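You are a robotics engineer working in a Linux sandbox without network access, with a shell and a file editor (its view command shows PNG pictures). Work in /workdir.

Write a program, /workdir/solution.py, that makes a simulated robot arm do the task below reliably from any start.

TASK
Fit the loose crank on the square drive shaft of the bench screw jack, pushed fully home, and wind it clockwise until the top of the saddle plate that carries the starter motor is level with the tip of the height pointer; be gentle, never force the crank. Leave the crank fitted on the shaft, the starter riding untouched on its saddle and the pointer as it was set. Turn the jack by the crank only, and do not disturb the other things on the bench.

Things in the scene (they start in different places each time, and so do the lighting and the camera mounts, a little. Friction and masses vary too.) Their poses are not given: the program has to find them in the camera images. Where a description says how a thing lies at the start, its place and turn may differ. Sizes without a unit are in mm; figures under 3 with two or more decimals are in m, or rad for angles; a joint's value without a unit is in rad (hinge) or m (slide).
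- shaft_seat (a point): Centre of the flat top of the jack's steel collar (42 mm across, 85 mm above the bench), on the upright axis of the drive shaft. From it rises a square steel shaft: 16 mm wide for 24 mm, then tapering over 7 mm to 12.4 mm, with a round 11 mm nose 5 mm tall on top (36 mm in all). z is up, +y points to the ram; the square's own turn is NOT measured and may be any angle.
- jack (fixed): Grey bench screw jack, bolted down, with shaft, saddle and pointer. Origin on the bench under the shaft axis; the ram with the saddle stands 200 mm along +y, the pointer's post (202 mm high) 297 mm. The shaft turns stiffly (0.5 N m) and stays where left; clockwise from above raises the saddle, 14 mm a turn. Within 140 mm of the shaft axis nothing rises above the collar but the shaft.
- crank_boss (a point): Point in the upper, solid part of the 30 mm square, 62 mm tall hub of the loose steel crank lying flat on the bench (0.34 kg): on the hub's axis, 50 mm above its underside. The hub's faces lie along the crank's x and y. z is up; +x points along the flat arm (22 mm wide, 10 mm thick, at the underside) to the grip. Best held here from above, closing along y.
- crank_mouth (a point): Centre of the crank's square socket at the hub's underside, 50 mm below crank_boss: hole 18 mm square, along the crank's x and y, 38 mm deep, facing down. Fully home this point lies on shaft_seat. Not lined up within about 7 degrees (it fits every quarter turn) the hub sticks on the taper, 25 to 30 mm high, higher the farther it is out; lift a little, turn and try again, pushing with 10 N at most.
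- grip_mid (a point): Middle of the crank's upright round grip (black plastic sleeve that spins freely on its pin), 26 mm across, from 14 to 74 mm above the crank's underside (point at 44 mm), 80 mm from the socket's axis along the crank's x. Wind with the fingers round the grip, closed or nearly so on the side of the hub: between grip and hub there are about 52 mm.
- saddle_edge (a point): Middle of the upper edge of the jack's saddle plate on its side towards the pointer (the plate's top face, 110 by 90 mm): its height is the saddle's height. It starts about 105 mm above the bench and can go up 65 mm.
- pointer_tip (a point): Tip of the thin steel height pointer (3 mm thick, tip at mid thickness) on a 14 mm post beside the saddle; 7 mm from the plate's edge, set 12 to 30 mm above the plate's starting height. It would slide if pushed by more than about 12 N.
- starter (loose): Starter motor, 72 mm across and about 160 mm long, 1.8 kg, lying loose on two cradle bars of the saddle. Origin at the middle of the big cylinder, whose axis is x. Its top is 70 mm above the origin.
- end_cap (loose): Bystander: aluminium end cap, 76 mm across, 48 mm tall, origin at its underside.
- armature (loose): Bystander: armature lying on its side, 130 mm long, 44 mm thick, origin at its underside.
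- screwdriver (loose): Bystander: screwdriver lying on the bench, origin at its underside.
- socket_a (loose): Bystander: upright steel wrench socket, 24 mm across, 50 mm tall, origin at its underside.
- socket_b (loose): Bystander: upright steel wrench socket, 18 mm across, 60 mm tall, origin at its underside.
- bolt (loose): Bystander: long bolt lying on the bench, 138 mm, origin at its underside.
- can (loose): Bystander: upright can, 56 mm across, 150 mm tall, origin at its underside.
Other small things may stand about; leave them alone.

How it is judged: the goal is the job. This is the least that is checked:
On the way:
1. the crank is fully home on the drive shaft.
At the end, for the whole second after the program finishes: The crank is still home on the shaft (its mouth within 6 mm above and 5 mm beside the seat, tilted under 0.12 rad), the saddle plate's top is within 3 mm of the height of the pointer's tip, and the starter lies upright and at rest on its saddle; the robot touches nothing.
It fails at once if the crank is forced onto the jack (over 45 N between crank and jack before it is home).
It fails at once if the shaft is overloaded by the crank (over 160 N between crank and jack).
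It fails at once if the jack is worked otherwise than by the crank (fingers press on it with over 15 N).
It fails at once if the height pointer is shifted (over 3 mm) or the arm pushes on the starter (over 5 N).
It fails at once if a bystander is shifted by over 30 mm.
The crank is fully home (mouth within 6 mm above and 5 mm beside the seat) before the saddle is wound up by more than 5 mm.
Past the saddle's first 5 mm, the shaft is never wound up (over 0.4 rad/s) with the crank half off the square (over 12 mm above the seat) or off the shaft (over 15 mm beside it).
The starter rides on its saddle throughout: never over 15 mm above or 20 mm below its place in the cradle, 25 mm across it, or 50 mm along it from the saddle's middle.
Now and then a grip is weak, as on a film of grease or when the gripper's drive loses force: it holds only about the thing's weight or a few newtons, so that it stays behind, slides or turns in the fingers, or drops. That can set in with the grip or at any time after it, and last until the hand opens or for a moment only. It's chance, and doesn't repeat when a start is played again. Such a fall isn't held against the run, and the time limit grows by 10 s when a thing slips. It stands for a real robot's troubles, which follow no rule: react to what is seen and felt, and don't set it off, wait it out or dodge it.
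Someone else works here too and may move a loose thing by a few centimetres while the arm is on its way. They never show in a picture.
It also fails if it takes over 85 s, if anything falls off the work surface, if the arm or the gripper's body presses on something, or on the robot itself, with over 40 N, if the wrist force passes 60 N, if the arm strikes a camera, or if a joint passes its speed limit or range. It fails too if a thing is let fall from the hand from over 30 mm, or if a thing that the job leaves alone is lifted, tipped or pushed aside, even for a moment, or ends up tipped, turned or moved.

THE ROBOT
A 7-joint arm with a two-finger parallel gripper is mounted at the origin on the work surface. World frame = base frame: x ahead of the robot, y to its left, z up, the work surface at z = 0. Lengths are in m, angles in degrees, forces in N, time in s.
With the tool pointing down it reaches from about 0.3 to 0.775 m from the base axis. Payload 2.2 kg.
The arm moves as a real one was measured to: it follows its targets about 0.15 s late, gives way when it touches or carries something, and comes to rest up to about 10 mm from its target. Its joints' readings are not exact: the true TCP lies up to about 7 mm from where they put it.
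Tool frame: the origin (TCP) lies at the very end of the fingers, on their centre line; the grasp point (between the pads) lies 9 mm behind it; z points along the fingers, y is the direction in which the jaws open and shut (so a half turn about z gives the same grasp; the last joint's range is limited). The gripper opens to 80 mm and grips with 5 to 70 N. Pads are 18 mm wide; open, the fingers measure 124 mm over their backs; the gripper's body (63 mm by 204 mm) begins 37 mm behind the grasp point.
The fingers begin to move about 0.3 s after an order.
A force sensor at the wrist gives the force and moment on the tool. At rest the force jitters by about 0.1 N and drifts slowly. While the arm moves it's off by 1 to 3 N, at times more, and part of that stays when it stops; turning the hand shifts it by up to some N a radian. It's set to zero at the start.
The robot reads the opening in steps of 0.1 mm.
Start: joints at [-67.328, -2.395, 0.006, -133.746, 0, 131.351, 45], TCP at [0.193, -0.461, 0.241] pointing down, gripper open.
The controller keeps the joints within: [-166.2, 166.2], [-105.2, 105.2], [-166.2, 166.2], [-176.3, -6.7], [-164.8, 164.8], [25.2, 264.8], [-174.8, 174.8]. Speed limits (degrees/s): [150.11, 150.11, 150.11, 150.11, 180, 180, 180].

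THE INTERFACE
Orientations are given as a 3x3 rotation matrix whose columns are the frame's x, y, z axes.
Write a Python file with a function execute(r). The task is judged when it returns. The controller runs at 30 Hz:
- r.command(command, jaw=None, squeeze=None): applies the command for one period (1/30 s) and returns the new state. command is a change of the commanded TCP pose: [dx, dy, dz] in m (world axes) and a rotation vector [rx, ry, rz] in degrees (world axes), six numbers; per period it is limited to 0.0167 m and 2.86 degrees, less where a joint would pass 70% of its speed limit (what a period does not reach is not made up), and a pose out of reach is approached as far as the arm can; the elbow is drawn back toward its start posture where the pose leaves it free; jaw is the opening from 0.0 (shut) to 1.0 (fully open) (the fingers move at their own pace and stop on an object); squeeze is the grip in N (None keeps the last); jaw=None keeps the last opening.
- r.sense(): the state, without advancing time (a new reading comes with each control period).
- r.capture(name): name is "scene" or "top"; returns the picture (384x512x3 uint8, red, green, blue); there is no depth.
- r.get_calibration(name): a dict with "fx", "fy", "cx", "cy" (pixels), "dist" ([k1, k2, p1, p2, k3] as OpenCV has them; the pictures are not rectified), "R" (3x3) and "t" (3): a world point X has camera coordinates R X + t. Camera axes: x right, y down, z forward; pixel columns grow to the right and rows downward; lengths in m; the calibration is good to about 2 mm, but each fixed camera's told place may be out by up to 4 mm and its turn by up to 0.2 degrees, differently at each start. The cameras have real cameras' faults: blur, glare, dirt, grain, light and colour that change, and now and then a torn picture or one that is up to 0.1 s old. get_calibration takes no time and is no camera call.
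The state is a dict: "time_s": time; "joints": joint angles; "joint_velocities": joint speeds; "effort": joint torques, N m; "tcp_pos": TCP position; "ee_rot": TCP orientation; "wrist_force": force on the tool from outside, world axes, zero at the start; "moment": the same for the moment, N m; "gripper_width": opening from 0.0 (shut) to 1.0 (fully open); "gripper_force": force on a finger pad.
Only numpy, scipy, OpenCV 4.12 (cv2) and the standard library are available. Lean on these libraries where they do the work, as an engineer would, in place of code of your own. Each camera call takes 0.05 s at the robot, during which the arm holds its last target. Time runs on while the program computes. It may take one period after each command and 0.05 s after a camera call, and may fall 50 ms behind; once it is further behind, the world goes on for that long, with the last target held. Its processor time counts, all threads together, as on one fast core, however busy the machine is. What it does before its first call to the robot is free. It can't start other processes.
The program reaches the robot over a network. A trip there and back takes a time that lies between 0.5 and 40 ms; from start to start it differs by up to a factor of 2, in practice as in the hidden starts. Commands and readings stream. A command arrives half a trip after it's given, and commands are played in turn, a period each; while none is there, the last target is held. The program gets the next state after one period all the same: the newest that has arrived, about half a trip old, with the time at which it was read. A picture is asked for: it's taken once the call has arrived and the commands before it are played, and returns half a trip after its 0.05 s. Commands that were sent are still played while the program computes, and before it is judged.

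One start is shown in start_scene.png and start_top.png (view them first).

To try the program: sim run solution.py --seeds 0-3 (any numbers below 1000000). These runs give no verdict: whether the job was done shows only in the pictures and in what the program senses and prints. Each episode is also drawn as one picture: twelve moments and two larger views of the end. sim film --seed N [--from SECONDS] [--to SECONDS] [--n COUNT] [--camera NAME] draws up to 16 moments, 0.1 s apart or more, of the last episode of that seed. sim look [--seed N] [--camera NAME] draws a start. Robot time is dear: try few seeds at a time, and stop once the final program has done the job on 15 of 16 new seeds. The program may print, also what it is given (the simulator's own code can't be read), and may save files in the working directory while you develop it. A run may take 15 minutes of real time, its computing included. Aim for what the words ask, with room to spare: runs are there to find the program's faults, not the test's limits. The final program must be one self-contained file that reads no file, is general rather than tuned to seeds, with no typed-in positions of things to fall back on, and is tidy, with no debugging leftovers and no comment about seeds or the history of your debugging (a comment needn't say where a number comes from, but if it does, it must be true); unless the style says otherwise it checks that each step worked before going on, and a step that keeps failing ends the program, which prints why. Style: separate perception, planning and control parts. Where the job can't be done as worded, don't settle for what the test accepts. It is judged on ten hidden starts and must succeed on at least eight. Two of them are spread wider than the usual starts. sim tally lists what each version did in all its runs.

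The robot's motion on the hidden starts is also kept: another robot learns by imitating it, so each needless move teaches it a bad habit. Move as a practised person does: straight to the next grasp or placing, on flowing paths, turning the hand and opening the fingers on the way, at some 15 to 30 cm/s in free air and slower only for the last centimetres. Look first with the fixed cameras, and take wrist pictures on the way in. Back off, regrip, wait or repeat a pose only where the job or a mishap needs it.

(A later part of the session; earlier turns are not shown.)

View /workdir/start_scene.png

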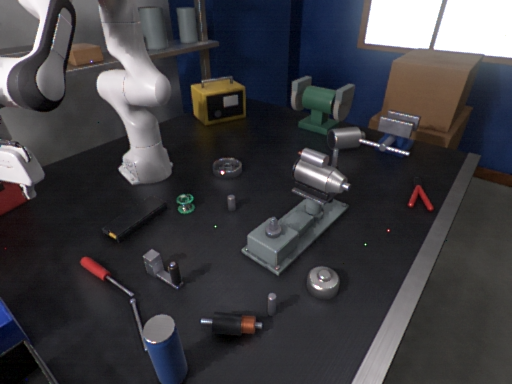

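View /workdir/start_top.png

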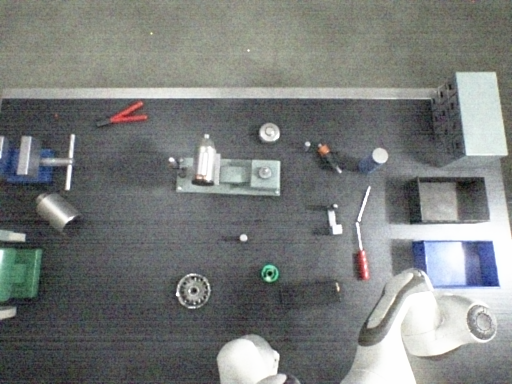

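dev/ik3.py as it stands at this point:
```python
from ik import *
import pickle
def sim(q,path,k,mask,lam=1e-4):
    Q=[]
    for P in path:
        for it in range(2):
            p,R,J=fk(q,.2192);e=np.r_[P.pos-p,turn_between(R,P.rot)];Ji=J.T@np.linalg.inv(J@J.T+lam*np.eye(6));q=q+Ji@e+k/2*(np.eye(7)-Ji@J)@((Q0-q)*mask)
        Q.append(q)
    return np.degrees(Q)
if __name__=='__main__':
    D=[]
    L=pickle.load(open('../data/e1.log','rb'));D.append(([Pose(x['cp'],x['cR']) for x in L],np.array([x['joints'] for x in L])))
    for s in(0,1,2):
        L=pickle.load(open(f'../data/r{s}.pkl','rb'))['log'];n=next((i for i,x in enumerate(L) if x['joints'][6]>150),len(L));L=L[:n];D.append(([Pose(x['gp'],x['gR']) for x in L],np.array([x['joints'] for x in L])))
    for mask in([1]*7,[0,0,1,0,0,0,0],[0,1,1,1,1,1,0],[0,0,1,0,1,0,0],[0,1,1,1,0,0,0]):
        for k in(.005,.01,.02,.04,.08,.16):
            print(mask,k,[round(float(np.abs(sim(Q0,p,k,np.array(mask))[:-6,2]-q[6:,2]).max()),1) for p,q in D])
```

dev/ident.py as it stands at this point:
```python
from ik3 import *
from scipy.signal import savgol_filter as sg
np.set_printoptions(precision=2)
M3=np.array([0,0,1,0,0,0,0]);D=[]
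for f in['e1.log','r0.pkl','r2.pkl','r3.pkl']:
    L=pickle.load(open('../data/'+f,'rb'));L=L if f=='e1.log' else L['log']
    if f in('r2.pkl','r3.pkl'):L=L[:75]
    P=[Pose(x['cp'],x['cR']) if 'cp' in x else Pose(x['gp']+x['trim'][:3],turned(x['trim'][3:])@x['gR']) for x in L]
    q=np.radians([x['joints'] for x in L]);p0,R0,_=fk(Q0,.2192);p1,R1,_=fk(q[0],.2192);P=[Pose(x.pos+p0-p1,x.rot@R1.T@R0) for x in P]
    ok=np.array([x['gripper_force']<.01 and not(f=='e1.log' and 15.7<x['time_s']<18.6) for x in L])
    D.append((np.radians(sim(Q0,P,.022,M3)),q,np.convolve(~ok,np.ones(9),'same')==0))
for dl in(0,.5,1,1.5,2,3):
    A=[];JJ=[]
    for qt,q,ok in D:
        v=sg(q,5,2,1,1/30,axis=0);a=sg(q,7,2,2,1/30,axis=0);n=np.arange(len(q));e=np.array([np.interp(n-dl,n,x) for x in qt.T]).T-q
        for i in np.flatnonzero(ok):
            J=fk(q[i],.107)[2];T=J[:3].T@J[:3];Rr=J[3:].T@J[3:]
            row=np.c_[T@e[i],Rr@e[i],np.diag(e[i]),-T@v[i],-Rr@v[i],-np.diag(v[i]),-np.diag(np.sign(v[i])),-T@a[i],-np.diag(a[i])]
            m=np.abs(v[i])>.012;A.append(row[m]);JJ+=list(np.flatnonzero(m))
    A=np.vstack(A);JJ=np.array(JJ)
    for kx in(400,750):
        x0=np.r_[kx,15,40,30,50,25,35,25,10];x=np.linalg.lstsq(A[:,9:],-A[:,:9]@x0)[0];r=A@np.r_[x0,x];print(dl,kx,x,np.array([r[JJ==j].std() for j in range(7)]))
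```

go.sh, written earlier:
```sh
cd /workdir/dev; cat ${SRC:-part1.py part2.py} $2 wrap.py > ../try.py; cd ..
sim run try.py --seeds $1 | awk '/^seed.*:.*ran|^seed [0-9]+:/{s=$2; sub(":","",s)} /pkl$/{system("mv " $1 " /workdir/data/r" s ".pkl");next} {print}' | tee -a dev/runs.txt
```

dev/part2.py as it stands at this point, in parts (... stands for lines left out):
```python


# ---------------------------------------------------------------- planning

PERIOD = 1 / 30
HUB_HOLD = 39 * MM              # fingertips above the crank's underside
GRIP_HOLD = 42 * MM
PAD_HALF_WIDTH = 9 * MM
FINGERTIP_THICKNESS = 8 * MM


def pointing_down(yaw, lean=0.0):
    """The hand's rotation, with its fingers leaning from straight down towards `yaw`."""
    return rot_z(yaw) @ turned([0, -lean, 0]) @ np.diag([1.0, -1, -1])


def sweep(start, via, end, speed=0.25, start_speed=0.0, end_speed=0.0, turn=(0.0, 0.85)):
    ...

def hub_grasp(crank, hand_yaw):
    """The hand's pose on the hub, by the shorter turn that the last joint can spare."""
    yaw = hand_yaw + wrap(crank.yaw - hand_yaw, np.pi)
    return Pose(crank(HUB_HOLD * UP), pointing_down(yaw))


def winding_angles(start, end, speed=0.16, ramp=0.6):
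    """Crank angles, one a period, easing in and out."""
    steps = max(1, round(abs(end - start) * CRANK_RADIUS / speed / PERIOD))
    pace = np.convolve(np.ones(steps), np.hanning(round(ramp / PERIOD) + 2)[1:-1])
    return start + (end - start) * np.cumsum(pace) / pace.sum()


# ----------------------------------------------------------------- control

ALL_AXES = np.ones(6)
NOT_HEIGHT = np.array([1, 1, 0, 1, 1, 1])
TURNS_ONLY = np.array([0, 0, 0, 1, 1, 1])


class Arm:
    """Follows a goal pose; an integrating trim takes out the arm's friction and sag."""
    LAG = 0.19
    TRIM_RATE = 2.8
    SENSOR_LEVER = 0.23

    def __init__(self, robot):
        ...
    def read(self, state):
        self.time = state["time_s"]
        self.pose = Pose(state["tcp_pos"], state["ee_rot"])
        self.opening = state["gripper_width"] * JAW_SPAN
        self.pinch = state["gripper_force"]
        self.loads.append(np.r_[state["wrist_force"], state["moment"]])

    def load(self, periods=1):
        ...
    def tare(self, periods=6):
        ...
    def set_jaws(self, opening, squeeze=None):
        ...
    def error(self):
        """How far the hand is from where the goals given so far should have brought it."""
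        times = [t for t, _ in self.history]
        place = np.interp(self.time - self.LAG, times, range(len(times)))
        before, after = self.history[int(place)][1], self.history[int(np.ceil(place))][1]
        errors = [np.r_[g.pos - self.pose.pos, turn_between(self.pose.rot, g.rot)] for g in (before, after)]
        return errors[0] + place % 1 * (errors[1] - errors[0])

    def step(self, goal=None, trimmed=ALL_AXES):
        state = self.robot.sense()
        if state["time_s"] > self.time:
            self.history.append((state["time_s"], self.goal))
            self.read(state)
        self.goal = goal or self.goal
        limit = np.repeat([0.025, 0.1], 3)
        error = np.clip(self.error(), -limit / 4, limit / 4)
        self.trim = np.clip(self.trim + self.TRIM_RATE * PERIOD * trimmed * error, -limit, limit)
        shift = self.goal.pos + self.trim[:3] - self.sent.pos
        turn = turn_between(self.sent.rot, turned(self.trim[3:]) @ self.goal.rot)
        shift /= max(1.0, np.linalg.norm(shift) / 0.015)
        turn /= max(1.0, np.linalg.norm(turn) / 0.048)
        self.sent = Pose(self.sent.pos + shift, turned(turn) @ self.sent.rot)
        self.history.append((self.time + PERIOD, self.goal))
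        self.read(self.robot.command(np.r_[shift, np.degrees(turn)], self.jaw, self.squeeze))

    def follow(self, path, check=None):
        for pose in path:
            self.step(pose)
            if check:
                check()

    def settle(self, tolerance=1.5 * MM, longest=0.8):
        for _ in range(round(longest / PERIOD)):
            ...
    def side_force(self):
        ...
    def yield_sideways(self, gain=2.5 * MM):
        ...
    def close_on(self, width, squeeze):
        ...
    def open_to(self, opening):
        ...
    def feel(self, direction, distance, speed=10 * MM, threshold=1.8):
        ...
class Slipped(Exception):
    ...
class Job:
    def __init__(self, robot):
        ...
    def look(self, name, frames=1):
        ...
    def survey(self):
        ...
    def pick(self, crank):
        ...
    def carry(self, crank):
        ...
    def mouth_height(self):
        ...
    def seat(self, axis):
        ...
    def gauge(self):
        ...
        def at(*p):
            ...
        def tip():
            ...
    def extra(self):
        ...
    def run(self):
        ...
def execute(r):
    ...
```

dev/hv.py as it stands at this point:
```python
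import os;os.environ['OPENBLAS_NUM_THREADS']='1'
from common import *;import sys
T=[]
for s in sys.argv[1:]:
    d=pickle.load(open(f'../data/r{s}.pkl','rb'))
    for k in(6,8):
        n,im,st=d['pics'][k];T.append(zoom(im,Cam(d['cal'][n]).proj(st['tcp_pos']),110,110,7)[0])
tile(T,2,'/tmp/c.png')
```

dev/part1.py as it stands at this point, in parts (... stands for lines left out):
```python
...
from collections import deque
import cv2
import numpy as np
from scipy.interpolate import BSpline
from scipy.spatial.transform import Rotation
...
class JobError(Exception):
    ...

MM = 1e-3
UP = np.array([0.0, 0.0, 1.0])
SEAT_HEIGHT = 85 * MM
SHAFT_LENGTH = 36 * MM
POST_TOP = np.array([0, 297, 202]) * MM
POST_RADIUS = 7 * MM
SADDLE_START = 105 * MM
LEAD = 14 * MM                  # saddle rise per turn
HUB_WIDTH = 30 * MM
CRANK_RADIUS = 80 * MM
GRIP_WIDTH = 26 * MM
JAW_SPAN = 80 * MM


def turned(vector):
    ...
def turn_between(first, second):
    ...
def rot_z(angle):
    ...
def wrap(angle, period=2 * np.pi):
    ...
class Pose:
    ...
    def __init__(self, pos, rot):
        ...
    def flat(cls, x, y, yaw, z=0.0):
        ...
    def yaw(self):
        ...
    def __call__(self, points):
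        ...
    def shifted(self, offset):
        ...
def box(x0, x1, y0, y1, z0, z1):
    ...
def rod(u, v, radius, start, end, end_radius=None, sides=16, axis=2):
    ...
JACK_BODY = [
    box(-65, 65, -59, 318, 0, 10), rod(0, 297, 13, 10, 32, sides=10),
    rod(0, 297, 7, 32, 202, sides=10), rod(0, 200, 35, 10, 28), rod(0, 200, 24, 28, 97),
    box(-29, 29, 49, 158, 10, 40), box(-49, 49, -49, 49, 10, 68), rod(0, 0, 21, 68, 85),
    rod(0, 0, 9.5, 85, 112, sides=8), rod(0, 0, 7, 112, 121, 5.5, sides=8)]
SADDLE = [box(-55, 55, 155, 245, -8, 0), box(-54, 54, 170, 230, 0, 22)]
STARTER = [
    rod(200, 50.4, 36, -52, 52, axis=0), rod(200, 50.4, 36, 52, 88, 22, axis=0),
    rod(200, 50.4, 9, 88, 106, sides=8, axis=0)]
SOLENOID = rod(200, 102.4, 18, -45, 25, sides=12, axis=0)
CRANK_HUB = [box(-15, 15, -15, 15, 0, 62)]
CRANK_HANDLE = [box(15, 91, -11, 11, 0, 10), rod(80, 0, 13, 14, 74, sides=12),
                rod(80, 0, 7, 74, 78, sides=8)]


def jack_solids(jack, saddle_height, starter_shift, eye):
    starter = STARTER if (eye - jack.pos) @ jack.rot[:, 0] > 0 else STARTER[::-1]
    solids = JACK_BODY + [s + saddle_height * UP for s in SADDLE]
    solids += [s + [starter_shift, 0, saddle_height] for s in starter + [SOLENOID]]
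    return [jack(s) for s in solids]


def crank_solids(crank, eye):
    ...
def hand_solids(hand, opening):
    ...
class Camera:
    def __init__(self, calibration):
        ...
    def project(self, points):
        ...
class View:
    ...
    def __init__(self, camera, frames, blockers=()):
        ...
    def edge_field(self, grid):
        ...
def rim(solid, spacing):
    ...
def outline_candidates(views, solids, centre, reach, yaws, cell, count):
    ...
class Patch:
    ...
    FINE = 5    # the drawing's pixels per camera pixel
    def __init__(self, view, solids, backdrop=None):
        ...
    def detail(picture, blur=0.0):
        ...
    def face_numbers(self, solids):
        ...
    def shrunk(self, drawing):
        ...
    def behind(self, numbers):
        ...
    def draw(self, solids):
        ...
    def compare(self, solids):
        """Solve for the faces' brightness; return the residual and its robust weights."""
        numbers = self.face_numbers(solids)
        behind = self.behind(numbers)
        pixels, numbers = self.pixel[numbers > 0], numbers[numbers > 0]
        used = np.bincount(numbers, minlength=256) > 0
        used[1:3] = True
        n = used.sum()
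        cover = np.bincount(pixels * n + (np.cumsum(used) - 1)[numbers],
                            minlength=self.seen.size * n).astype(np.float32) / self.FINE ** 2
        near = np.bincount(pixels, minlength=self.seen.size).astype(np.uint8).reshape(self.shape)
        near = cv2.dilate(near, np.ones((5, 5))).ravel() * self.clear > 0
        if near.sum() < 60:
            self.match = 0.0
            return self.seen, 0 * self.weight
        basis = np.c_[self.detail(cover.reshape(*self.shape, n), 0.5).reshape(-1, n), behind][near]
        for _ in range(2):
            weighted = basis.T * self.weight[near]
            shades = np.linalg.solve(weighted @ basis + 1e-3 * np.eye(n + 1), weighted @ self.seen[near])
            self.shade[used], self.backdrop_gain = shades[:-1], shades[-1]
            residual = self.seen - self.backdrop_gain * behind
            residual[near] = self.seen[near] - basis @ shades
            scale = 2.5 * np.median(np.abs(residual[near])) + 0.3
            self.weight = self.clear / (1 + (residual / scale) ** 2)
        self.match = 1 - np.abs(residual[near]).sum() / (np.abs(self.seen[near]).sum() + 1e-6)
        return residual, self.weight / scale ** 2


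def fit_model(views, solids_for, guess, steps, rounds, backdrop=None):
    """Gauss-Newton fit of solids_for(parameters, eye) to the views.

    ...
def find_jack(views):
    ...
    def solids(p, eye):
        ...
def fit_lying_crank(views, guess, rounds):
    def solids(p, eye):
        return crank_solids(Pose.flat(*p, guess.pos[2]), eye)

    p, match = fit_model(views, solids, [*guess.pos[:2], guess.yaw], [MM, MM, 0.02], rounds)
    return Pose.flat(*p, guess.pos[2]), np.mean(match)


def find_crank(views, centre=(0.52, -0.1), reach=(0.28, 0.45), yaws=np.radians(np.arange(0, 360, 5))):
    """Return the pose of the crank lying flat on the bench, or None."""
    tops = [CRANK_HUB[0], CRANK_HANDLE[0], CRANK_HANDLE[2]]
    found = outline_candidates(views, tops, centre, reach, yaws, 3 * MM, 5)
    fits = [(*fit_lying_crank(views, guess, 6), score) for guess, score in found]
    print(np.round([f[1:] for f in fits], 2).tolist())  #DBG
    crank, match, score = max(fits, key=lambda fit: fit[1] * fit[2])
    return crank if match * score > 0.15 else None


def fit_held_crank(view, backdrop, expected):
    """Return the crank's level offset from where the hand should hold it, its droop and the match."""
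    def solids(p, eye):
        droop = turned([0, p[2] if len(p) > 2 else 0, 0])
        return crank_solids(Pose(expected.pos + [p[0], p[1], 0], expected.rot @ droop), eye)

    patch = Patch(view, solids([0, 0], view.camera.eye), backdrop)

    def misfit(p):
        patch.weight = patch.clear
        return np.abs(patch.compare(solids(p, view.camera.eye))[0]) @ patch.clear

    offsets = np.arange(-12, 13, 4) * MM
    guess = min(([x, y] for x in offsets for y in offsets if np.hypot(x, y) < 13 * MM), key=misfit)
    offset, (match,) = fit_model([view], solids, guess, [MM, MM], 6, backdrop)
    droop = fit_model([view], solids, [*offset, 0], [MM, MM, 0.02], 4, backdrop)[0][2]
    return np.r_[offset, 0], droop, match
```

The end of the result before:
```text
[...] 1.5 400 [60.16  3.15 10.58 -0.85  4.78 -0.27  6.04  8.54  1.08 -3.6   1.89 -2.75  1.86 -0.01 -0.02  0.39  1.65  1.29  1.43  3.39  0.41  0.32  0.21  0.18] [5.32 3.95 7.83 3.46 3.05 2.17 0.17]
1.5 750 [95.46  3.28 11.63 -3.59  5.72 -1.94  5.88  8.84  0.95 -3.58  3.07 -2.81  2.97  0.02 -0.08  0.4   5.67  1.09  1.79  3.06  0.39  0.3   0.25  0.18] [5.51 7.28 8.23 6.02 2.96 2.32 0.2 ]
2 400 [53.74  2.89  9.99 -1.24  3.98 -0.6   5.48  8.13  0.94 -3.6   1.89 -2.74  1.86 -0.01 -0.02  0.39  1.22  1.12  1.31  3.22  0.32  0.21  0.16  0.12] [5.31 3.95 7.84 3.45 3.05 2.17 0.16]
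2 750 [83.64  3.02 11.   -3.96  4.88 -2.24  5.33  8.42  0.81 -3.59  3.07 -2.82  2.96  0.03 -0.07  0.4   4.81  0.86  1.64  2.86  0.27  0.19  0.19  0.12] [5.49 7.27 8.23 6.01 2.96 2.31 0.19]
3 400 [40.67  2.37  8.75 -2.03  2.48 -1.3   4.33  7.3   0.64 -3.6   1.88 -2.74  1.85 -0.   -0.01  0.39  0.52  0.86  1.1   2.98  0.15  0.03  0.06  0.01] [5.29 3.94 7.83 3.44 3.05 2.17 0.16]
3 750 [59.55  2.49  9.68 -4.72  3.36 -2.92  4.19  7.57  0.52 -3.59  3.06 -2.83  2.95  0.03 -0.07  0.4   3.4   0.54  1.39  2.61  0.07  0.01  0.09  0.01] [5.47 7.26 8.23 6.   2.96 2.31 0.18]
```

```bash
cd /workdir/dev; cp ../data/r0.pkl ../data/map0.pkl; cat > ident.py <<'E'
from ik3 import *
from scipy.signal import savgol_filter as sg
np.set_printoptions(precision=2)
D=[]
for f in['e1.log','map0.pkl','r2.pkl','r3.pkl']:
    L=pickle.load(open('../data/'+f,'rb'));L=L if f=='e1.log' else L['log']
    if f in('r2.pkl','r3.pkl'):L=L[:75]
    P=[Pose(x['cp'],x['cR']) if 'cp' in x else Pose(x['gp']+x['trim'][:3],turned(x['trim'][3:])@x['gR']) for x in L]
    q=np.radians([x['joints'] for x in L]);p0,R0,_=fk(Q0,.2192);p1,R1,_=fk(q[0],.2192);P=[Pose(x.pos+p0-p1,x.rot@R1.T@R0) for x in P]
    ok=np.array([x['gripper_force']<.01 and not(f=='e1.log' and 15.7<x['time_s']<18.6) for x in L])
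    D.append((P,q,np.convolve(~ok,np.ones(9),'same')==0))
Kq=np.array([40,30,50,25,35,25,10.])
for dl in(0,1,2,3):
    A=[];JJ=[]
    for P,q,ok in D:
        v=sg(q,5,2,1,1/30,axis=0);a=sg(q,7,2,2,1/30,axis=0)
        for i in np.flatnonzero(ok)[4:]:
            p,R,Jt=fk(q[i],.2192);e=np.linalg.pinv(Jt)@np.r_[P[i-dl].pos-p,turn_between(R,P[i-dl].rot)]
            p,R,J2=fk(q[i]+e,.2192);e+=np.linalg.pinv(J2)@np.r_[P[i-dl].pos-p,turn_between(R,P[i-dl].rot)]
            J=fk(q[i],.107)[2];T=J[:3].T@J[:3];Rr=J[3:].T@J[3:]
            row=np.c_[T@e,Rr@e,np.diag(e),-T@v[i],-Rr@v[i],-np.diag(v[i]),-np.diag(np.sign(v[i])),-T@a[i],-np.diag(a[i])]
            m=np.abs(v[i])>.012;n=(Kq*np.linalg.svd(J)[2][-1])[m];A.append(row[m]-np.outer(n,n@row[m])/(n@n+20));JJ+=list(np.flatnonzero(m))
    A=np.vstack(A);JJ=np.array(JJ)
    for kx in(200,400,750):
        x0=np.r_[kx,15,Kq];x=np.linalg.lstsq(A[:,9:],-A[:,:9]@x0)[0];r=A@np.r_[x0,x];print(dl,kx,x,np.array([r[JJ==j].std() for j in range(7)]))
E
python3 ident.py
```

```text
0 200 [14.58  3.51 10.38  8.25 13.31  6.88  6.66  3.79  1.87  0.59  0.71  0.43  0.36  0.85  0.98  0.36  2.29  1.02  1.06  0.86  0.63  0.75  0.48  0.39] [0.33 0.31 0.26 0.22 0.26 0.26 0.18]
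0 400 [43.73  3.5  10.57  8.83 12.74  7.66  6.66  3.83  1.89  0.88  0.9   0.64  0.44  0.85  0.98  0.36  4.86  1.21  1.29  0.92  0.66  0.75  0.47  0.39] [0.42 0.42 0.33 0.29 0.26 0.21 0.18]
0 750 [94.73  3.49 10.91  9.85 11.76  9.03  6.67  3.9   1.91  1.4   1.25  1.02  0.58  0.83  0.96  0.35  9.36  1.54  1.69  1.03  0.71  0.74  0.46  0.39] [0.61 0.66 0.5  0.48 0.27 0.19 0.18]
1 200 [ 9.26  3.02  8.87  7.35 10.8   6.17  5.56  3.08  1.59  0.54  0.69  0.44  0.36  0.85  0.98  0.37  1.94  0.62  0.81  0.46  0.45  0.48  0.36  0.25] [0.26 0.26 0.2  0.18 0.23 0.26 0.12]
1 400 [32.73  3.01  8.95  7.9  10.01  6.97  5.58  3.13  1.61  0.8   0.89  0.64  0.45  0.85  0.97  0.37  4.01  0.72  1.    0.44  0.45  0.47  0.35  0.25] [0.31 0.32 0.24 0.21 0.22 0.21 0.12]
1 750 [73.8   2.98  9.08  8.85  8.63  8.38  5.61  3.21  1.64  1.26  1.23  0.98  0.59  0.84  0.95  0.36  7.64  0.9   1.32  0.43  0.45  0.46  0.35  0.25] [0.41 0.5  0.34 0.31 0.21 0.18 0.12]
2 200 [3.68 2.52 7.33 6.43 8.47 5.41 4.44 2.34 1.29 0.52 0.68 0.46 0.37 0.85 0.97 0.37 1.6  0.29 0.6  0.18 0.28 0.24 0.24 0.13] [0.23 0.23 0.18 0.17 0.22 0.26 0.08]
2 400 [21.24  2.5   7.29  6.97  7.57  6.22  4.46  2.4   1.31  0.75  0.87  0.64  0.45  0.85  0.96  0.37  3.2   0.32  0.75  0.16  0.26  0.23  0.24  0.13] [0.25 0.28 0.2  0.17 0.2  0.21 0.08]
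2 750 [51.97  2.47  7.21  7.9   5.99  7.63  4.51  2.5   1.34  1.16  1.21  0.95  0.6   0.84  0.94  0.37  6.01  0.38  1.01  0.13  0.21  0.21  0.24  0.13] [0.32 0.41 0.25 0.22 0.19 0.18 0.08]
3 200 [-2.13  2.02  5.77  5.51  6.33  4.61  3.28  1.58  0.98  0.5   0.66  0.47  0.37  0.85  0.97  0.38  1.31  0.02  0.41  0.03  0.14  0.04  0.14  0.02] [0.23 0.23 0.17 0.17 0.22 0.27 0.08]
3 400 [9.32 2.   5.61 6.05 5.44 5.41 3.32 1.64 1.   0.72 0.85 0.63 0.46 0.85 0.96 0.37 2.5  0.01 0.54 0.06 0.09 0.03 0.14 0.02] [0.25 0.27 0.19 0.17 0.21 0.22 0.08]
3 750 [29.36  1.97  5.35  6.99  3.87  6.82  3.38  1.75  1.03  1.1   1.17  0.9   0.6   0.84  0.94  0.37  4.57 -0.02  0.75  0.11  0.    0.01  0.14  0.02] [0.3  0.4  0.24 0.21 0.2  0.18 0.08]
```

```bash
cd /workdir/dev; python3 - <<'E'
s=open('part2.py').read()
a=s.index('class Arm:');b=s.index('    def follow(')
s=s[:a]+'''class DragModel:
    """The lead that a target needs to overcome the arm's joint friction and uneven damping."""
    LINKS = [(0, 0.333, 0), (0, 0, -1), (0, 0.316, 1), (0.0825, 0, 1),      # a, d, quarter turns of twist
             (-0.0825, 0.384, -1), (0, 0, 1), (0.088, 0, 1)]
    FLANGE, TCP = 0.107, 0.2192
    JOINT_STIFFNESS = np.diag([40, 30, 50, 25, 35, 25, 10])
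    JOINT_DAMPING = np.diag([7.3, 7.0, 7.6, 6.2, 4.5, 2.4, 1.3])
    JOINT_FRICTION = np.array([0.75, 0.87, 0.64, 0.45, 0.85, 0.96, 0.37])
    HAND_STIFFNESS = np.repeat([400, 15], 3)
    HAND_DAMPING = np.repeat([21, 2.5], 3)
    ELBOW_PULL = 0.022
    RESPONSE = 0.11
    SHARE = 0.85
    SLACK = 0.002
    PUSH = 0.15

    def __init__(self):
        self.sliding = np.zeros(7)      # each joint's friction, from -1 to 1
        self.twists = [turned([twist * np.pi / 2, 0, 0]) for _, _, twist in self.LINKS]

    def jacobians(self, joints):
        pos, rot, origins, axes = np.zeros(3), np.eye(3), [], []
        for (a, d, _), twist, angle in zip(self.LINKS, self.twists, joints):
            pos = pos + rot @ ([a, 0, 0] + d * twist[:, 2])
            rot = rot @ twist @ rot_z(angle)
            origins.append(pos)
            axes.append(rot[:, 2])
        return [np.c_[np.cross(axes, pos + length * rot[:, 2] - origins), axes].T
                for length in (self.FLANGE, self.TCP)]

    def lead(self, joints, motion, error):
        flange, tcp = self.jacobians(joints)
        stiffness = self.JOINT_STIFFNESS + flange.T * self.HAND_STIFFNESS @ flange
        damping = self.JOINT_DAMPING + flange.T * self.HAND_DAMPING @ flange
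        inverse = tcp.T @ np.linalg.inv(tcp @ tcp.T + 1e-4 * np.eye(6))
        change = inverse @ motion - self.ELBOW_PULL * joints[2] * (np.eye(7) - inverse @ tcp)[2]
        urge = (change + self.PUSH * inverse @ error) / self.SLACK
        self.sliding = np.clip(self.sliding + np.clip(urge, -0.5, 0.5), -1, 1)
        torque = self.SHARE * self.JOINT_FRICTION * self.sliding + damping @ change / PERIOD
        return tcp @ np.linalg.solve(stiffness, torque) - self.RESPONSE * motion / PERIOD


class Arm:
    """Follows a goal pose; a lead and an integrating trim take out the arm's friction and sag."""
    LAG = 0.18
    TRIM_RATE = 2.0
    SENSOR_LEVER = 0.23

    def __init__(self, robot):
        self.robot = robot
        self.loads = deque(maxlen=12)
        self.read(robot.sense())
        self.goal = self.sent = self.pose
        self.drag = DragModel()
        self.trim = np.zeros(6)
        self.history = deque([(self.time, self.goal)], maxlen=12)
        self.zero = np.zeros(6)
        self.jaw = self.squeeze = None

    def read(self, state):
        self.time = state["time_s"]
        self.joints = np.radians(state["joints"])
'''+s[s.index('        self.pose = Pose(state["tcp_pos"]'):s.index('        self.goal = goal or self.goal')]+'''        goal = goal or self.goal
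        motion = np.r_[goal.pos - self.goal.pos, turn_between(self.goal.rot, goal.rot)]
        limit = np.repeat([0.025, 0.1], 3)
        error = trimmed * np.clip(self.error(), -limit / 4, limit / 4)
        self.trim = np.clip(self.trim + self.TRIM_RATE * PERIOD * error, -limit, limit)
        lead = self.trim + self.drag.lead(self.joints, motion, error)
        shift = goal.pos + lead[:3] - self.sent.pos
        turn = turn_between(self.sent.rot, turned(lead[3:]) @ goal.rot)
        shift /= max(1.0, np.linalg.norm(shift) / 0.015)
        turn /= max(1.0, np.linalg.norm(turn) / 0.048)
        self.goal, self.sent = goal, Pose(self.sent.pos + shift, turned(turn) @ self.sent.rot)
        self.history.append((self.time + PERIOD, goal))
        self.read(self.robot.command(np.r_[shift, np.degrees(turn)], self.jaw, self.squeeze))

'''+s[b:]
open('part2.py','w').write(s)
E
cat > armsim.py <<'E'
import os;os.environ['OPENBLAS_NUM_THREADS']='1'
from ik3 import *
import time
np.set_printoptions(precision=1)
class Fake:
    def __init__(s,q,fs=1):
        s.q=q.copy();s.v=np.zeros(7);s.qt=deque([q.copy()]*3,maxlen=3);p,R,_=fk(q,.2192);s.P=Pose(p,R);s.t=0;s.f=DragModel.JOINT_FRICTION*fs;s.imp=np.zeros(7)
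    def sense(s):
        p,R,_=fk(s.q,.2192);return dict(time_s=s.t,joints=np.degrees(s.q),tcp_pos=p,ee_rot=R,gripper_width=1,gripper_force=0,wrist_force=np.zeros(3),moment=np.zeros(3))
    def command(s,c,*a):
        s.P=Pose(s.P.pos+c[:3],turned(np.radians(c[3:]))@s.P.rot);s.qt.append(np.radians(sim(s.qt[-1],[s.P],.022,np.eye(7)[2])[0]));qt=(s.qt[0]*1)
        J=fk(s.q,.107)[2];G=DragModel;K=G.JOINT_STIFFNESS+J.T*G.HAND_STIFFNESS@J;D=G.JOINT_DAMPING+J.T*G.HAND_DAMPING@J;M=3.2*J[:3].T@J[:3]+np.diag([.32,.75,.16,.26,.23,.24,.13]);h=1/120;A=np.linalg.inv(M+h*D)
        for _ in range(4):
            v=A@(M@s.v+h*K@(qt-s.q)+s.imp)
            for it in range(4):
                for j in range(7):
                    n=min(max(s.imp[j]-v[j]/A[j,j],-h*s.f[j]),h*s.f[j]);v+=A[:,j]*(n-s.imp[j]);s.imp[j]=n
            s.v=v;s.q=s.q+h*v
        s.t+=1/30;return s.sense()
def test(fs):
    arm=Arm(Fake(Q0,fs));out=[]
    def run(path):
        G=np.array([arm.goal.pos]+[p.pos for p in path]);G=np.array([np.interp(np.arange(0,len(G),.1),np.arange(len(G)),g) for g in G.T]).T;e=[]
        for p in path+[path[-1]]*9:arm.step(p);e.append(np.linalg.norm(G-arm.pose.pos,axis=1).min())
        out.append((max(e)*1e3,np.linalg.norm(arm.pose.pos-G[-1])*1e3))
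    A=Pose([.5,-.2,.12],pointing_down(0));run(sweep(arm.goal,[[.5,-.2,.2]],A));run(sweep(A,[],A.shifted(-.08*UP),.12));run(sweep(arm.goal,[],A))
    B=Pose([.55,.05,.17],pointing_down(.6));run(sweep(A,[],B));run(sweep(B,[],B.shifted([.004,-.003,-.008]),.03))
    run([arm.goal.shifted(min(1.5*a,4.5)*MM*rot_z(a)[:,0]) for a in np.arange(0,10,.1)])
    C=Pose([.57,.38,.22],pointing_down(-.6,.95)@rot_z(np.pi));run(sweep(arm.goal,[[.55,.05,.3],[.57,.38,.3]],C));run(sweep(C,[],C.shifted([-.005,-.01,0]),.01));run(sweep(arm.goal,[],arm.goal.shifted(-.06*UP),.05));run(sweep(arm.goal,[],arm.goal.shifted(.09*UP),.15))
    W=Pose([.55,.13,.127],pointing_down(1.57));run(sweep(arm.goal,[],W));run([Pose([.55+.08*np.cos(a),.05+.08*np.sin(a),.127],W.rot) for a in winding_angles(1.5708,-7)])
    return np.array(out).T
if __name__=='__main__':
  for sh,sl,pu,tr,lag,rs in[(0,.002,0,2.8,.19,.11),(.85,.002,.15,2,.18,.11),(.85,.002,.15,2,.16,.11),(.85,.002,.0,2,.16,.11),(.85,.001,.05,2,.16,.11),(.85,.001,.1,1.2,.16,.11),(.95,.001,.05,1.2,.16,.11),(.95,.002,.1,1.2,.16,.11),(.9,.001,.05,1.5,.13,.08)]:
    DragModel.SHARE,DragModel.SLACK,DragModel.PUSH,Arm.TRIM_RATE,Arm.LAG,DragModel.RESPONSE=sh,sl,pu,tr,lag,rs
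    o=[test(f) for f in(1,np.array([.75,1.25,.8,1.2,.75,.8,1]))];print(sh,sl,pu,tr,lag,rs,o[0][0],o[0][1],o[0].mean(1),o[1].mean(1))
E
python3 armsim.py
```

```text
0 0.002 0 2.8 0.19 0.11 [ 4.7  3.   9.7  4.8  2.3  3.7  4.6  4.4  5.5 10.5  5.9  4.9] [3.2 2.4 3.  2.2 1.6 3.1 4.2 1.7 0.8 4.4 2.8 2.7] [5.3 2.7] [5.9 2.8]
0.85 0.002 0.15 2 0.18 0.11 [2.7 2.  2.5 2.5 2.5 1.3 3.5 2.3 1.5 2.2 4.6 3.1] [2.1 1.  1.3 2.7 1.4 0.5 2.5 0.2 0.6 2.5 2.4 1.2] [2.5 1.5] [2.8 1.5]
0.85 0.002 0.15 2 0.16 0.11 [2.7 2.3 2.6 2.2 1.5 1.2 4.9 1.8 2.  2.2 4.8 2.3] [1.5 1.1 1.5 1.3 1.3 0.7 0.9 0.2 1.5 0.9 1.4 0.3] [2.6 1. ] [3.  1.1]
0.85 0.002 0.0 2 0.16 0.11 [3.2 2.8 2.  3.4 1.6 1.3 5.1 1.9 2.2 2.2 4.8 2.8] [2.  1.5 1.9 2.7 1.4 1.1 1.  0.2 1.8 0.8 2.7 1.4] [2.8 1.6] [3.2 1.4]
0.85 0.001 0.05 2 0.16 0.11 [2.8 2.3 2.5 2.5 1.3 1.2 5.1 2.  2.  2.6 4.9 2.3] [1.5 1.3 1.4 1.6 1.3 0.8 1.1 0.2 1.5 0.9 1.8 1.1] [2.6 1.2] [3.1 1.1]
0.85 0.001 0.1 1.2 0.16 0.11 [2.8 1.9 3.1 2.1 1.7 1.6 4.3 1.5 2.1 2.5 4.7 2.7] [1.5 1.1 0.8 0.7 1.6 0.6 0.7 0.4 1.5 0.5 0.9 0.6] [2.6 0.9] [3.  1.1]
0.95 0.001 0.05 1.2 0.16 0.11 [2.8 1.9 2.  2.3 1.4 1.3 4.4 1.4 2.  1.7 4.8 2.5] [1.4 1.2 1.5 1.4 1.3 0.6 0.8 0.3 1.5 0.8 1.5 1.3] [2.4 1.1] [2.8 1.1]
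0.95 0.002 0.1 1.2 0.16 0.11 [2.9 2.  2.  2.4 1.6 1.5 4.4 1.4 2.  1.3 4.7 2.6] [1.5 1.3 1.4 1.5 1.6 0.6 0.8 0.3 1.5 0.7 1.4 1.2] [2.4 1.1] [2.8 1.1]
0.9 0.001 0.05 1.5 0.13 0.08 [3.  2.1 2.  2.4 1.5 1.3 4.9 1.6 2.  1.9 4.3 2.6] [1.6 1.4 1.6 1.7 1.4 0.6 0.9 0.3 1.4 0.8 1.3 1.4] [2.5 1.2] [2.9 1.2]
```

```bash
cd /workdir/dev; python3 - <<'E'
s=open('part1.py').read()
def rep(a,b):
    global s
    assert a in s,a
    s=s.replace(a,b)
rep("SADDLE_START = 105 * MM\n","SLIDER_RISE = 8 * MM            # the top of the pointer's slider above the pointer's tip\nSADDLE_START = 105 * MM\n")
rep("\n\ndef jack_solids",'''GRIPPER_BODY = [np.array([box(-25.5, 25.5, -102, 102, -100, 0)[0], box(-18.5, 18.5, -100, 100, 0, -46)[1]]),
                box(-31, 31, -102, 102, -125, -103)]


def jack_solids''')
rep("    print(np.round([f[1:] for f in fits], 2).tolist())  #DBG\n","    print(np.round([f[1:] for f in fits[:2]], 2).tolist())  #DBG\n")
rep("np.arange(0, 360, 5))):","np.arange(0, 360, 5)), tries=5):")
rep("3 * MM, 5)","3 * MM, tries)")
s+='''

def fit_gripper(view, backdrop, hand):
    """How far along its own x the gripper, seen end on, appears from where the joints put it."""
    def solids(p, eye):
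        return [hand(s + [p[0], 0, p[1]]) for s in GRIPPER_BODY]

    p, (match,) = fit_model([view], solids, [0, 0], [2 * MM, 2 * MM], 8, backdrop)
    print('gripper', p.round(4), match)  #DBG
    return p[0]


def fit_mounted_crank(view, backdrop, seat, yaws):
    """Return the turn of the crank on the shaft, its height above the seat and the match."""
    def solids(p, eye):
        return crank_solids(Pose(seat + p[1] * UP, rot_z(p[0])), eye)

    eye = view.camera.eye
    guesses = [[yaw, height] for yaw in yaws for height in (0, 13 * MM, 27 * MM)]
    patch = Patch(view, [s for guess in guesses for s in solids(guess, eye)], backdrop)
    guess = min(guesses, key=lambda p: patch.misfit(solids(p, eye)))
    (yaw, height), (match,) = fit_model([view], solids, guess, [0.02, MM], 6, backdrop)
    return yaw, height, match
'''
rep('''
    def misfit(p):
        patch.weight = patch.clear
        return np.abs(patch.compare(solids(p, view.camera.eye))[0]) @ patch.clear

''','')
rep("< 13 * MM), key=misfit)","< 13 * MM),\n                key=lambda p: patch.misfit(solids(p, view.camera.eye)))")
rep('''        return residual, self.weight / scale ** 2
''','''        return residual, self.weight / scale ** 2

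    def misfit(self, solids):
        self.weight = self.clear
        return np.abs(self.compare(solids)[0]) @ self.clear
''')
open('part1.py','w').write(s)

s=open('part2.py').read()
rep("SHARE = 0.85","SHARE = 0.92");rep("PUSH = 0.15","PUSH = 0.12");rep("TRIM_RATE = 2.0","TRIM_RATE = 1.3");rep("LAG = 0.18","LAG = 0.17")
rep("PAD_HALF_WIDTH = 9 * MM\nFINGERTIP_THICKNESS = 8 * MM\n","CROSSING_HEIGHT = 0.30          # clears the starter\n")
rep("def winding_angles",'''class Feeler:
    """How a fingertip of the leaning, wide open hand reaches down beside the pointer's post.

    Its frame lies on the post's top, with x along the fingers' level direction. The hand comes
    from the side away from the starter; for a far post it comes straighter, jaws upright.
    """

    def __init__(self, jack):
        post = jack(POST_TOP)
        distance, bearing = np.hypot(*post[:2]), np.arctan2(post[1], post[0])
        heading = bearing - np.radians(np.interp(distance, [0.5, 0.65, 0.8, 0.9], [100, 75, 58, 45]))
        level_heading = min(heading, jack.yaw - np.radians(27))
        self.frame = Pose(post, rot_z(level_heading))
        self.rot = pointing_down(level_heading, np.radians(55)) @ rot_z(np.pi)
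        self.corner, self.side = np.array([7, -40, -2]) * MM, -1
        wrist = self.hand_at([0, 0, 0.06])([0, 0, -DragModel.TCP])
        if np.linalg.norm(wrist - 0.333 * UP) > 0.79:
            self.frame = Pose(post, rot_z(heading))
            self.rot = pointing_down(heading, np.radians(72)) @ rot_z(-np.pi / 2)
            self.corner, self.side = np.array([-9, -51, -2]) * MM, 1

    def hand_at(self, point):
        return Pose(self.frame(point) - self.rot @ self.corner, self.rot)

    def point_of(self, hand):
        return (hand(self.corner) - self.frame.pos) @ self.frame.rot


def winding_angles''')
a=s.index('    def feel(')
s=s[:a]+'''    def lower_until(self, touched, distance, speed):
        """Go down until touched() holds; False if it never does."""
        for _ in range(round(distance / speed / PERIOD)):
            self.step(self.goal.shifted(-UP * speed * PERIOD))
            if touched():
                return True
        return False

    def relax(self):
        """Take the present pose as the goal, so that a push against something ends."""
        self.follow(sweep(self.goal, [], Pose(self.pose.pos, self.goal.rot), 0.04), trimmed=TURNS_ONLY)


class Mishap(Exception):
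    """A step did not work; it may be tried again."""


SQUEEZE = 60


def check_grip(arm, width):
    if arm.opening < width - 2.5 * MM:
        raise Mishap("the crank slipped out of the fingers")
    if arm.pinch < SQUEEZE / 2:
        raise Mishap("the grip on the crank went weak")


def spiral(angle):
    return min(2.0 * angle, 3.0 + 0.35 * angle) * MM * rot_z(angle)[:, 1]


def work_onto_shaft(arm, mouth):
    """Lower the crank, whose mouth is at `mouth` in the hand, turning it lightly until it is home."""
    def height():
        return arm.pose(mouth)[2] - SEAT_HEIGHT

    def press(force, speed):
        if arm.opening < HUB_WIDTH - 2.5 * MM:
            raise Mishap("the crank slipped out of the fingers")
        return -UP * np.clip(speed * (1 - arm.load(2)[2] / force), -8 * MM, speed) * PERIOD

    arm.lower_until(lambda: arm.load()[2] > 2.0 or height() < 32 * MM, 30 * MM, 14 * MM)
    print('touch', round(height(), 4), arm.time)  #DBG
    angle = 0.0
    while height() > SHAFT_LENGTH - 2.7 * MM:       # on the nose: slide about until it drops in
        if angle > 16:
            raise Mishap("the socket did not find the shaft's nose")
        slide = rot_z(arm.goal.yaw) @ (spiral(angle + 0.09) - spiral(angle))
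        arm.step(arm.goal.shifted(press(4.5, 12 * MM) + slide), NOT_HEIGHT)
        angle += 0.09
    print('spiral', angle)  #DBG
    start_yaw, deadline = arm.goal.yaw, arm.time + 10
    while height() > 21.5 * MM:                     # on the taper: turn until the squares line up
        if arm.time > deadline or wrap(arm.goal.yaw - start_yaw) > 2.6:
            raise Mishap("the socket did not line up with the square")
        load = arm.load(2)
        rot = rot_z(0.55 * PERIOD * (load[2] > 1.8 and load[5] > -0.2)) @ arm.goal.rot
        centre = arm.goal(mouth) + press(5.0, 12 * MM) + arm.yield_sideways()
        arm.step(Pose(centre - rot @ mouth, rot), TILT_ONLY)
    deadline, heights = arm.time + 5, deque(maxlen=4)
    while not (height() < 4 * MM and arm.load(2)[2] > 3.5 and np.ptp(heights or [0, 1]) < 0.3 * MM):
        if arm.time > deadline or height() < -6 * MM:
            raise Mishap("the crank did not come to rest on its seat")
        untwist = rot_z(np.clip(arm.load(2)[5], -0.3, 0.3) * 0.6 * PERIOD)
        shift = press(8.0, 28 * MM if height() > 10 * MM else 10 * MM) + arm.yield_sideways()
        arm.step(Pose(arm.goal.pos + shift, untwist @ arm.goal.rot), TILT_ONLY)
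        heights.append(height())
    print('seated', round(height(), 4), np.degrees(arm.goal.yaw - start_yaw).round(), arm.time)  #DBG


def feel_slider_depth(arm, feeler):
    """From just above the post, run the fingertip over its top and down to the pointer's slider.

    Returns the depth of the slider below the post's top. The pad's own force reading, which has
    no noise, is half the force on this one finger.
    """
    outward = feeler.side * feeler.frame.rot[:, 1]

    def level():
        return feeler.point_of(arm.pose)[2]

    if not arm.lower_until(lambda: arm.pinch > 0.15, 24 * MM, 14 * MM):
        raise Mishap("the finger missed the pointer's post")
    top, deadline = level(), arm.time + 3
    print('post', (feeler.point_of(arm.pose) / MM).round(1), arm.time)  #DBG
    while level() > top - 2 * MM:
        if arm.time > deadline:
            raise Mishap("the finger did not find the edge of the pointer's post")
        sink = np.clip(10 * MM * (1 - arm.pinch / 0.9), -10 * MM, 10 * MM)
        arm.step(arm.goal.shifted((outward * 11 * MM * (arm.pinch > 0.05) - sink * UP) * PERIOD), NOT_HEIGHT)
        top = max(top, level()) if arm.pinch > 0.15 else top
    print('edge', (feeler.point_of(arm.pose) / MM).round(1), round(top / MM, 1), arm.time)  #DBG
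    levels, speed, deadline = deque(maxlen=4), 10 * MM, arm.time + 8
    while arm.time < deadline and level() > top - 88 * MM:
        speed = min(speed + 3 * MM, np.interp(top - level(), [30 * MM, 48 * MM], [45 * MM, 12 * MM]))
        if arm.pinch < 0.02:
            arm.tare(1)
        force = arm.side_force()
        rubbing = force @ outward
        hug = np.clip(6 * MM * (rubbing - 0.7), -4 * MM, 8 * MM)
        arm.step(arm.goal.shifted((hug * outward - speed * UP) * PERIOD))
        levels.append(level())
        if len(levels) == 4 and np.ptp(levels) < 0.45 * MM and force[2] > 0.6 + 0.3 * rubbing or arm.pinch > 3.5:
            print('slider', (feeler.point_of(arm.pose) / MM).round(1), arm.pinch, force.round(1), arm.time)  #DBG
            feeler.top = top  #DBG
            return top - level()
    raise Mishap("the finger missed the pointer's slider")


# --------------------------------------------------------------------- job

class Job:
    def __init__(self, robot):
        self.robot = robot
        self.cameras = {name: Camera(robot.get_calibration(name)) for name in ("scene", "top")}
        self.arm = Arm(robot)

    def look(self, name, frames=1):
        pictures = [self.robot.capture(name) for _ in range(frames)]
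        self.arm.refresh()
        return View(self.cameras[name], pictures, hand_solids(self.arm.pose, self.arm.opening))

    def survey(self):
        views = {name: self.look(name, 3) for name in self.cameras}
        self.jack, self.saddle = find_jack(views)
        self.backdrop = views["scene"].grey
        return find_crank(list(views.values()))

    def pick(self, crank):
        arm = self.arm
        grasp = hub_grasp(crank, 0.0)
        arm.set_jaws(58 * MM)
        arm.follow(sweep(arm.goal, [grasp.pos + 0.16 * UP], grasp.shifted(0.07 * UP), end_speed=0.08))
        crank = find_crank([self.look("scene")], crank.pos[:2], (0.06, 0.06), crank.yaw + np.radians(np.arange(-40, 41, 5)), 1) or crank
        print('moved', (hub_grasp(crank, 0.0).pos - grasp.pos).round(4), round(crank.yaw - grasp.yaw, 3))
        grasp = hub_grasp(crank, 0.0)
        arm.follow(sweep(arm.goal, [grasp.pos + 0.06 * UP, grasp.pos + 0.04 * UP], grasp, 0.12, start_speed=0.08, turn=(0, 0.5)))
        arm.tare(3)
        ok = arm.close_on(HUB_WIDTH, SQUEEZE)
        self.hold_height = arm.pose.pos[2] - crank.pos[2]
        print('pick', ok, (arm.pose.pos - grasp.pos).round(4), arm.time)

    def fit(self):
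        arm = self.arm
        sight = self.cameras["scene"].eye - self.jack.pos
        yaw = np.arctan2(sight[1], sight[0]) + np.pi / 2
        hover = Pose(self.jack.pos + (SEAT_HEIGHT + SHAFT_LENGTH + 10 * MM + self.hold_height) * UP, pointing_down(yaw))
        level = hover.pos[2] + 0.02
        arm.follow(sweep(arm.goal, [[*arm.goal.pos[:2], level], [*hover.pos[:2], level]], hover, turn=(0.2, 0.85)), lambda: check_grip(arm, HUB_WIDTH))
        arm.follow([hover] * 5)
        view = self.look("scene", 3)
        expected = Pose(arm.pose([0, 0, self.hold_height]), arm.pose.rot @ np.diag([1, -1, -1]))
        offset, droop, match = fit_held_crank(view, self.backdrop, expected)
        view.clear[:] = 1
        mouth = np.array([offset @ arm.pose.rot[:, 0] - fit_gripper(view, self.backdrop, arm.pose), 0, self.hold_height])
        self.axis = self.jack.pos - offset + mouth[0] * hover.rot[:, 0]
        print('held', offset.round(4), round(droop, 3), round(match, 2), mouth.round(4))
        start = Pose(self.axis + (SEAT_HEIGHT + SHAFT_LENGTH + 4 * MM) * UP - hover.rot @ mouth, hover.rot)
        arm.follow(sweep(arm.goal, [], start, 0.025, end_speed=0.014))
        arm.tare(8)
        work_onto_shaft(arm, mouth)
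        print('aim error', ((arm.pose(mouth) - self.axis) @ rot_z(yaw) / MM)[:2].round(1), 'from jack', ((arm.pose(mouth) - self.jack.pos) / MM)[:2].round(1))
        self.axis = arm.pose(mouth) * [1, 1, 0]
        self.angle = arm.pose.yaw
        arm.set_jaws(JAW_SPAN)
        arm.relax()
        arm.open_to(JAW_SPAN)

    def gauge(self):
        arm = self.arm
        feeler = self.feeler = Feeler(Pose(self.axis, self.jack.rot))
        above = feeler.hand_at([0, -feeler.side * 4 * MM, 13 * MM])
        arm.follow(sweep(arm.goal, [[*arm.goal.pos[:2], CROSSING_HEIGHT], [*above.pos[:2], above.pos[2] + 0.075]], above, end_speed=0.014, turn=(0.12, 0.85)))
        yaw, height, match = fit_mounted_crank(self.look("scene"), self.backdrop, self.jack(SEAT_HEIGHT * UP), [self.angle])
        print('mounted', round(yaw - self.angle, 3), round(height, 4), round(match, 2))
        self.pointer = POST_TOP[2] - feel_slider_depth(arm, feeler) - SLIDER_RISE
        print('pointer', round(self.pointer, 4), 'saddle', round(self.saddle, 4))
        clear = feeler.hand_at(feeler.point_of(arm.pose) + [-4 * MM, feeler.side * 5 * MM, 15 * MM]).pos
        return [clear, [*clear[:2], above.pos[2] + 0.08]]

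    def on_circle(self, angle, height=GRIP_HOLD):
        return Pose(self.axis + CRANK_RADIUS * rot_z(angle)[:, 0] + (SEAT_HEIGHT + height) * UP, pointing_down(self.jack.yaw + np.pi / 2))

    def wind(self, via):
        arm = self.arm
        grasp = self.on_circle(self.angle)
        path = sweep(arm.goal, via + [[*grasp.pos[:2], CROSSING_HEIGHT], grasp.pos + 0.06 * UP], grasp, turn=(0.22, 0.75))
        arm.follow(path[:len(path) // 2])
        arm.set_jaws(52 * MM)
        arm.follow(path[len(path) // 2:])
        arm.tare(3)
        print('grip', arm.close_on(GRIP_WIDTH, SQUEEZE), arm.opening, arm.time)
        end = self.angle - 2 * np.pi * (self.pointer - self.saddle) / LEAD - 0.09
        give = arm.goal.pos - grasp.pos
        for angle in winding_angles(self.angle, end):
            radial = rot_z(angle)[:, 0]
            give = 0.98 * give + radial * np.clip(arm.side_force() @ radial, -8, 8) * 1.5 * MM * PERIOD
            arm.step(self.on_circle(angle).shifted(give), np.array([.3, .3, 1, 1, 1, 1]))
            check_grip(arm, GRIP_WIDTH)
        arm.open_to(48 * MM)
        at = arm.pose.pos - self.axis
        print('wound', round(end - self.angle, 2), 'short', round(wrap(np.arctan2(at[1], at[0]) - end), 3), arm.time)
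        arm.follow(sweep(arm.goal, [], arm.goal.shifted(0.09 * UP)))
        yaw, height, match = fit_mounted_crank(self.look("scene", 3), self.backdrop, self.jack(SEAT_HEIGHT * UP), [end])
        print('mounted', round(yaw - end, 3), round(height, 4), round(match, 2))

    def run(self):
        self.pick(self.survey())
        self.fit()
        self.wind(self.gauge())


def execute(r):
    try:
        Job(r).run()
    except (JobError, Mishap) as error:
        print(f"Stopped: {error}")
'''
rep('''    def step(self, goal=None, trimmed=ALL_AXES):
        state = self.robot.sense()
        if state["time_s"] > self.time:
            self.history.append((state["time_s"], self.goal))
            self.read(state)
''','''    def refresh(self):
        """Catch up with the time spent on pictures or computing."""
        state = self.robot.sense()
        if state["time_s"] > self.time:
            self.history.append((max(state["time_s"], self.history[-1][0]), self.goal))
            self.read(state)

    def step(self, goal=None, trimmed=ALL_AXES):
        self.refresh()
''')
rep('''check=None):
        for pose in path:
            self.step(pose)''','''check=None, trimmed=ALL_AXES):
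        for pose in path:
            self.step(pose, trimmed)''')
rep("TURNS_ONLY = ","TILT_ONLY = np.array([0, 0, 0, 1, 1, 0])\nTURNS_ONLY = ")
open('part2.py','w').write(s)
E
cat > xver.py <<'E'

_run = Job.run
def _verify(job):
    _run(job); arm = job.arm; f = job.feeler; print('job time', arm.time)
    jack = Pose(job.axis, job.jack.rot); f.frame = Pose(jack(POST_TOP), rot_z(jack.yaw - np.radians(40))); f.rot = pointing_down(f.frame.yaw, np.radians(60)) @ rot_z(np.pi); f.corner = np.array([7, -46, -2]) * MM
    at = lambda *p: Pose(jack(np.array(p) * MM) - f.rot @ f.corner, f.rot)
    def touch(d):
        arm.settle(1 * MM, .6); ok = arm.lower_until(lambda: arm.pinch > 0.4, d * MM, 7 * MM); return arm.pose(f.corner)[2] / MM if ok else np.nan
    arm.set_jaws(.08); arm.follow(sweep(arm.goal, [[*arm.goal.pos[:2], .35], at(0, 297, 330).pos], at(0, 297, 216), turn=(.2, .85)))
    top = touch(22); h = job.pointer / MM + top - 202
    arm.follow(sweep(arm.goal, [at(0, 297, 240).pos], at(-70, 300, 230))); arm.set_jaws(0.004); arm.follow([arm.goal] * 40); f.corner = np.array([7, -8, -2]) * MM
    arm.follow(sweep(arm.goal, [at(-75, 265, h + 14).pos, at(-70, 260, h + 9).pos], at(-51, 243, h + 8), .08))
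    plate = touch(20) - top + 202
    print('VERIFY plate %.1f pointer %.1f error %.1f seen start %.1f true start %.1f' % (plate, job.pointer / MM, plate - job.pointer / MM, getattr(job, 'seen', job.saddle) / MM, job.saddle / MM + plate - job.pointer / MM))
    arm.follow(sweep(arm.goal, [], at(-80, 270, h + 30), .08))
Job.run = _verify
E
bash go.sh 0-3 xver.py
```

```text
seed 0: ran (6.46 s, 1.05 s of it while the program computed)
  peaks (forces smoothed over 0.04 s; joint_speed as a share of its limit): {'wrist_N': 3.45, 'joint_speed': 0.15}
  printed:
    [[0.43, 0.65], [0.18, 0.52]]
    [[0.39, 0.66]]
    moved [ 0.0005 -0.0016  0.    ] 0.006
    pick True [ 0.0003 -0.0009 -0.0007] 5.0
    Stopped: the grip on the crank went weak
seed 1: ran (42.28 s, 0.81 s of it while the program computed)
  peaks (forces smoothed over 0.04 s; joint_speed as a share of its limit): {'wrist_N': 13.09, 'joint_speed': 0.33}
  printed:
    [[0.59, 0.85], [0.27, 0.41]]
    [[0.49, 0.65]]
    moved [-0.001  -0.0011  0.    ] -0.001
    pick True [ 0.0004 -0.002  -0.0005] 5.6667
    gripper [0.0023 0.0022] 0.07231833239994889
    held [-0.0056  0.0039  0.    ] 0.001 0.59 [-0.005   0.      0.0385]
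    touch 0.0316 10.0
    spiral 0.0
    seated -0.0002 70.0 14.1333
    aim error [ 1.4 -5. ] from jack [  5.2 -10. ]
    mounted -0.032 0.0003 0.56
    post [-1.1  4.8  8.4] 17.85
    edge [1.9 0.1 6.3] 8.4 18.55
    slider [ -0.3   2.2 -66.2] 4.045399893075228 [-1.  -4.9  2.5] 22.15
    pointer 0.1194 saddle 0.108
    grip True 0.024745341614906827 25.8833
    wound -5.2 short 0.041 29.5167
    mounted 0.059 -0.0007 0.4
    job time 30.8167
    VERIFY plate 127.3 pointer 119.4 error 8.0 seen start 108.0 true start 116.0
seed 2: ran (16.28 s, 1.23 s of it while the program computed)
  peaks (forces smoothed over 0.04 s; joint_speed as a share of its limit): {'wrist_N': 7.09, 'joint_speed': 0.25}; upsets: ['crank was moved 19 mm at 3.5 s']
  printed:
    [[0.54, 0.87], [0.19, 0.53]]
    [[0.36, 0.92]]
    moved [ 0.0178 -0.0105  0.    ] 0.011
    pick True [ 0.0001 -0.0004 -0.0018] 5.8
    gripper [-0.0004 -0.005 ] 0.08921492283475674
    held [-0.0054  0.0033  0.    ] 0.003 0.51 [-0.0022  0.      0.0372]
    touch 0.0357 9.5833
    spiral 1.0799999999999998
    Stopped: the socket did not line up with the square
seed 3: ran (15.02 s, 0.9 s of it while the program computed)
  peaks (forces smoothed over 0.04 s; joint_speed as a share of its limit): {'wrist_N': 5.14, 'joint_speed': 0.27}; upsets: ['crank was moved 25 mm at 2.2 s']
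  printed:
    [[0.6, 0.79], [0.13, 0.49]]
    [[0.62, 0.86]]
    moved [-0.0121  0.0223  0.    ] 0.003
    pick True [ 0.0005 -0.0009 -0.0007] 5.1
    gripper [-0.0027 -0.004 ] 0.11313244193582694
    held [-0.0023  0.0036  0.    ] 0.002 0.43 [0.003  0.     0.0383]
    touch 0.0319 8.9333
    spiral 0.0
    Stopped: the socket did not line up with the square
seed 0 drawn, picture: /workdir/pics/film_39_0.png
seed 1 drawn, picture: /workdir/pics/film_39_1.png
seed 2 drawn, picture: /workdir/pics/film_39_2.png
seed 3 drawn, picture: /workdir/pics/film_39_3.png
4 run
```

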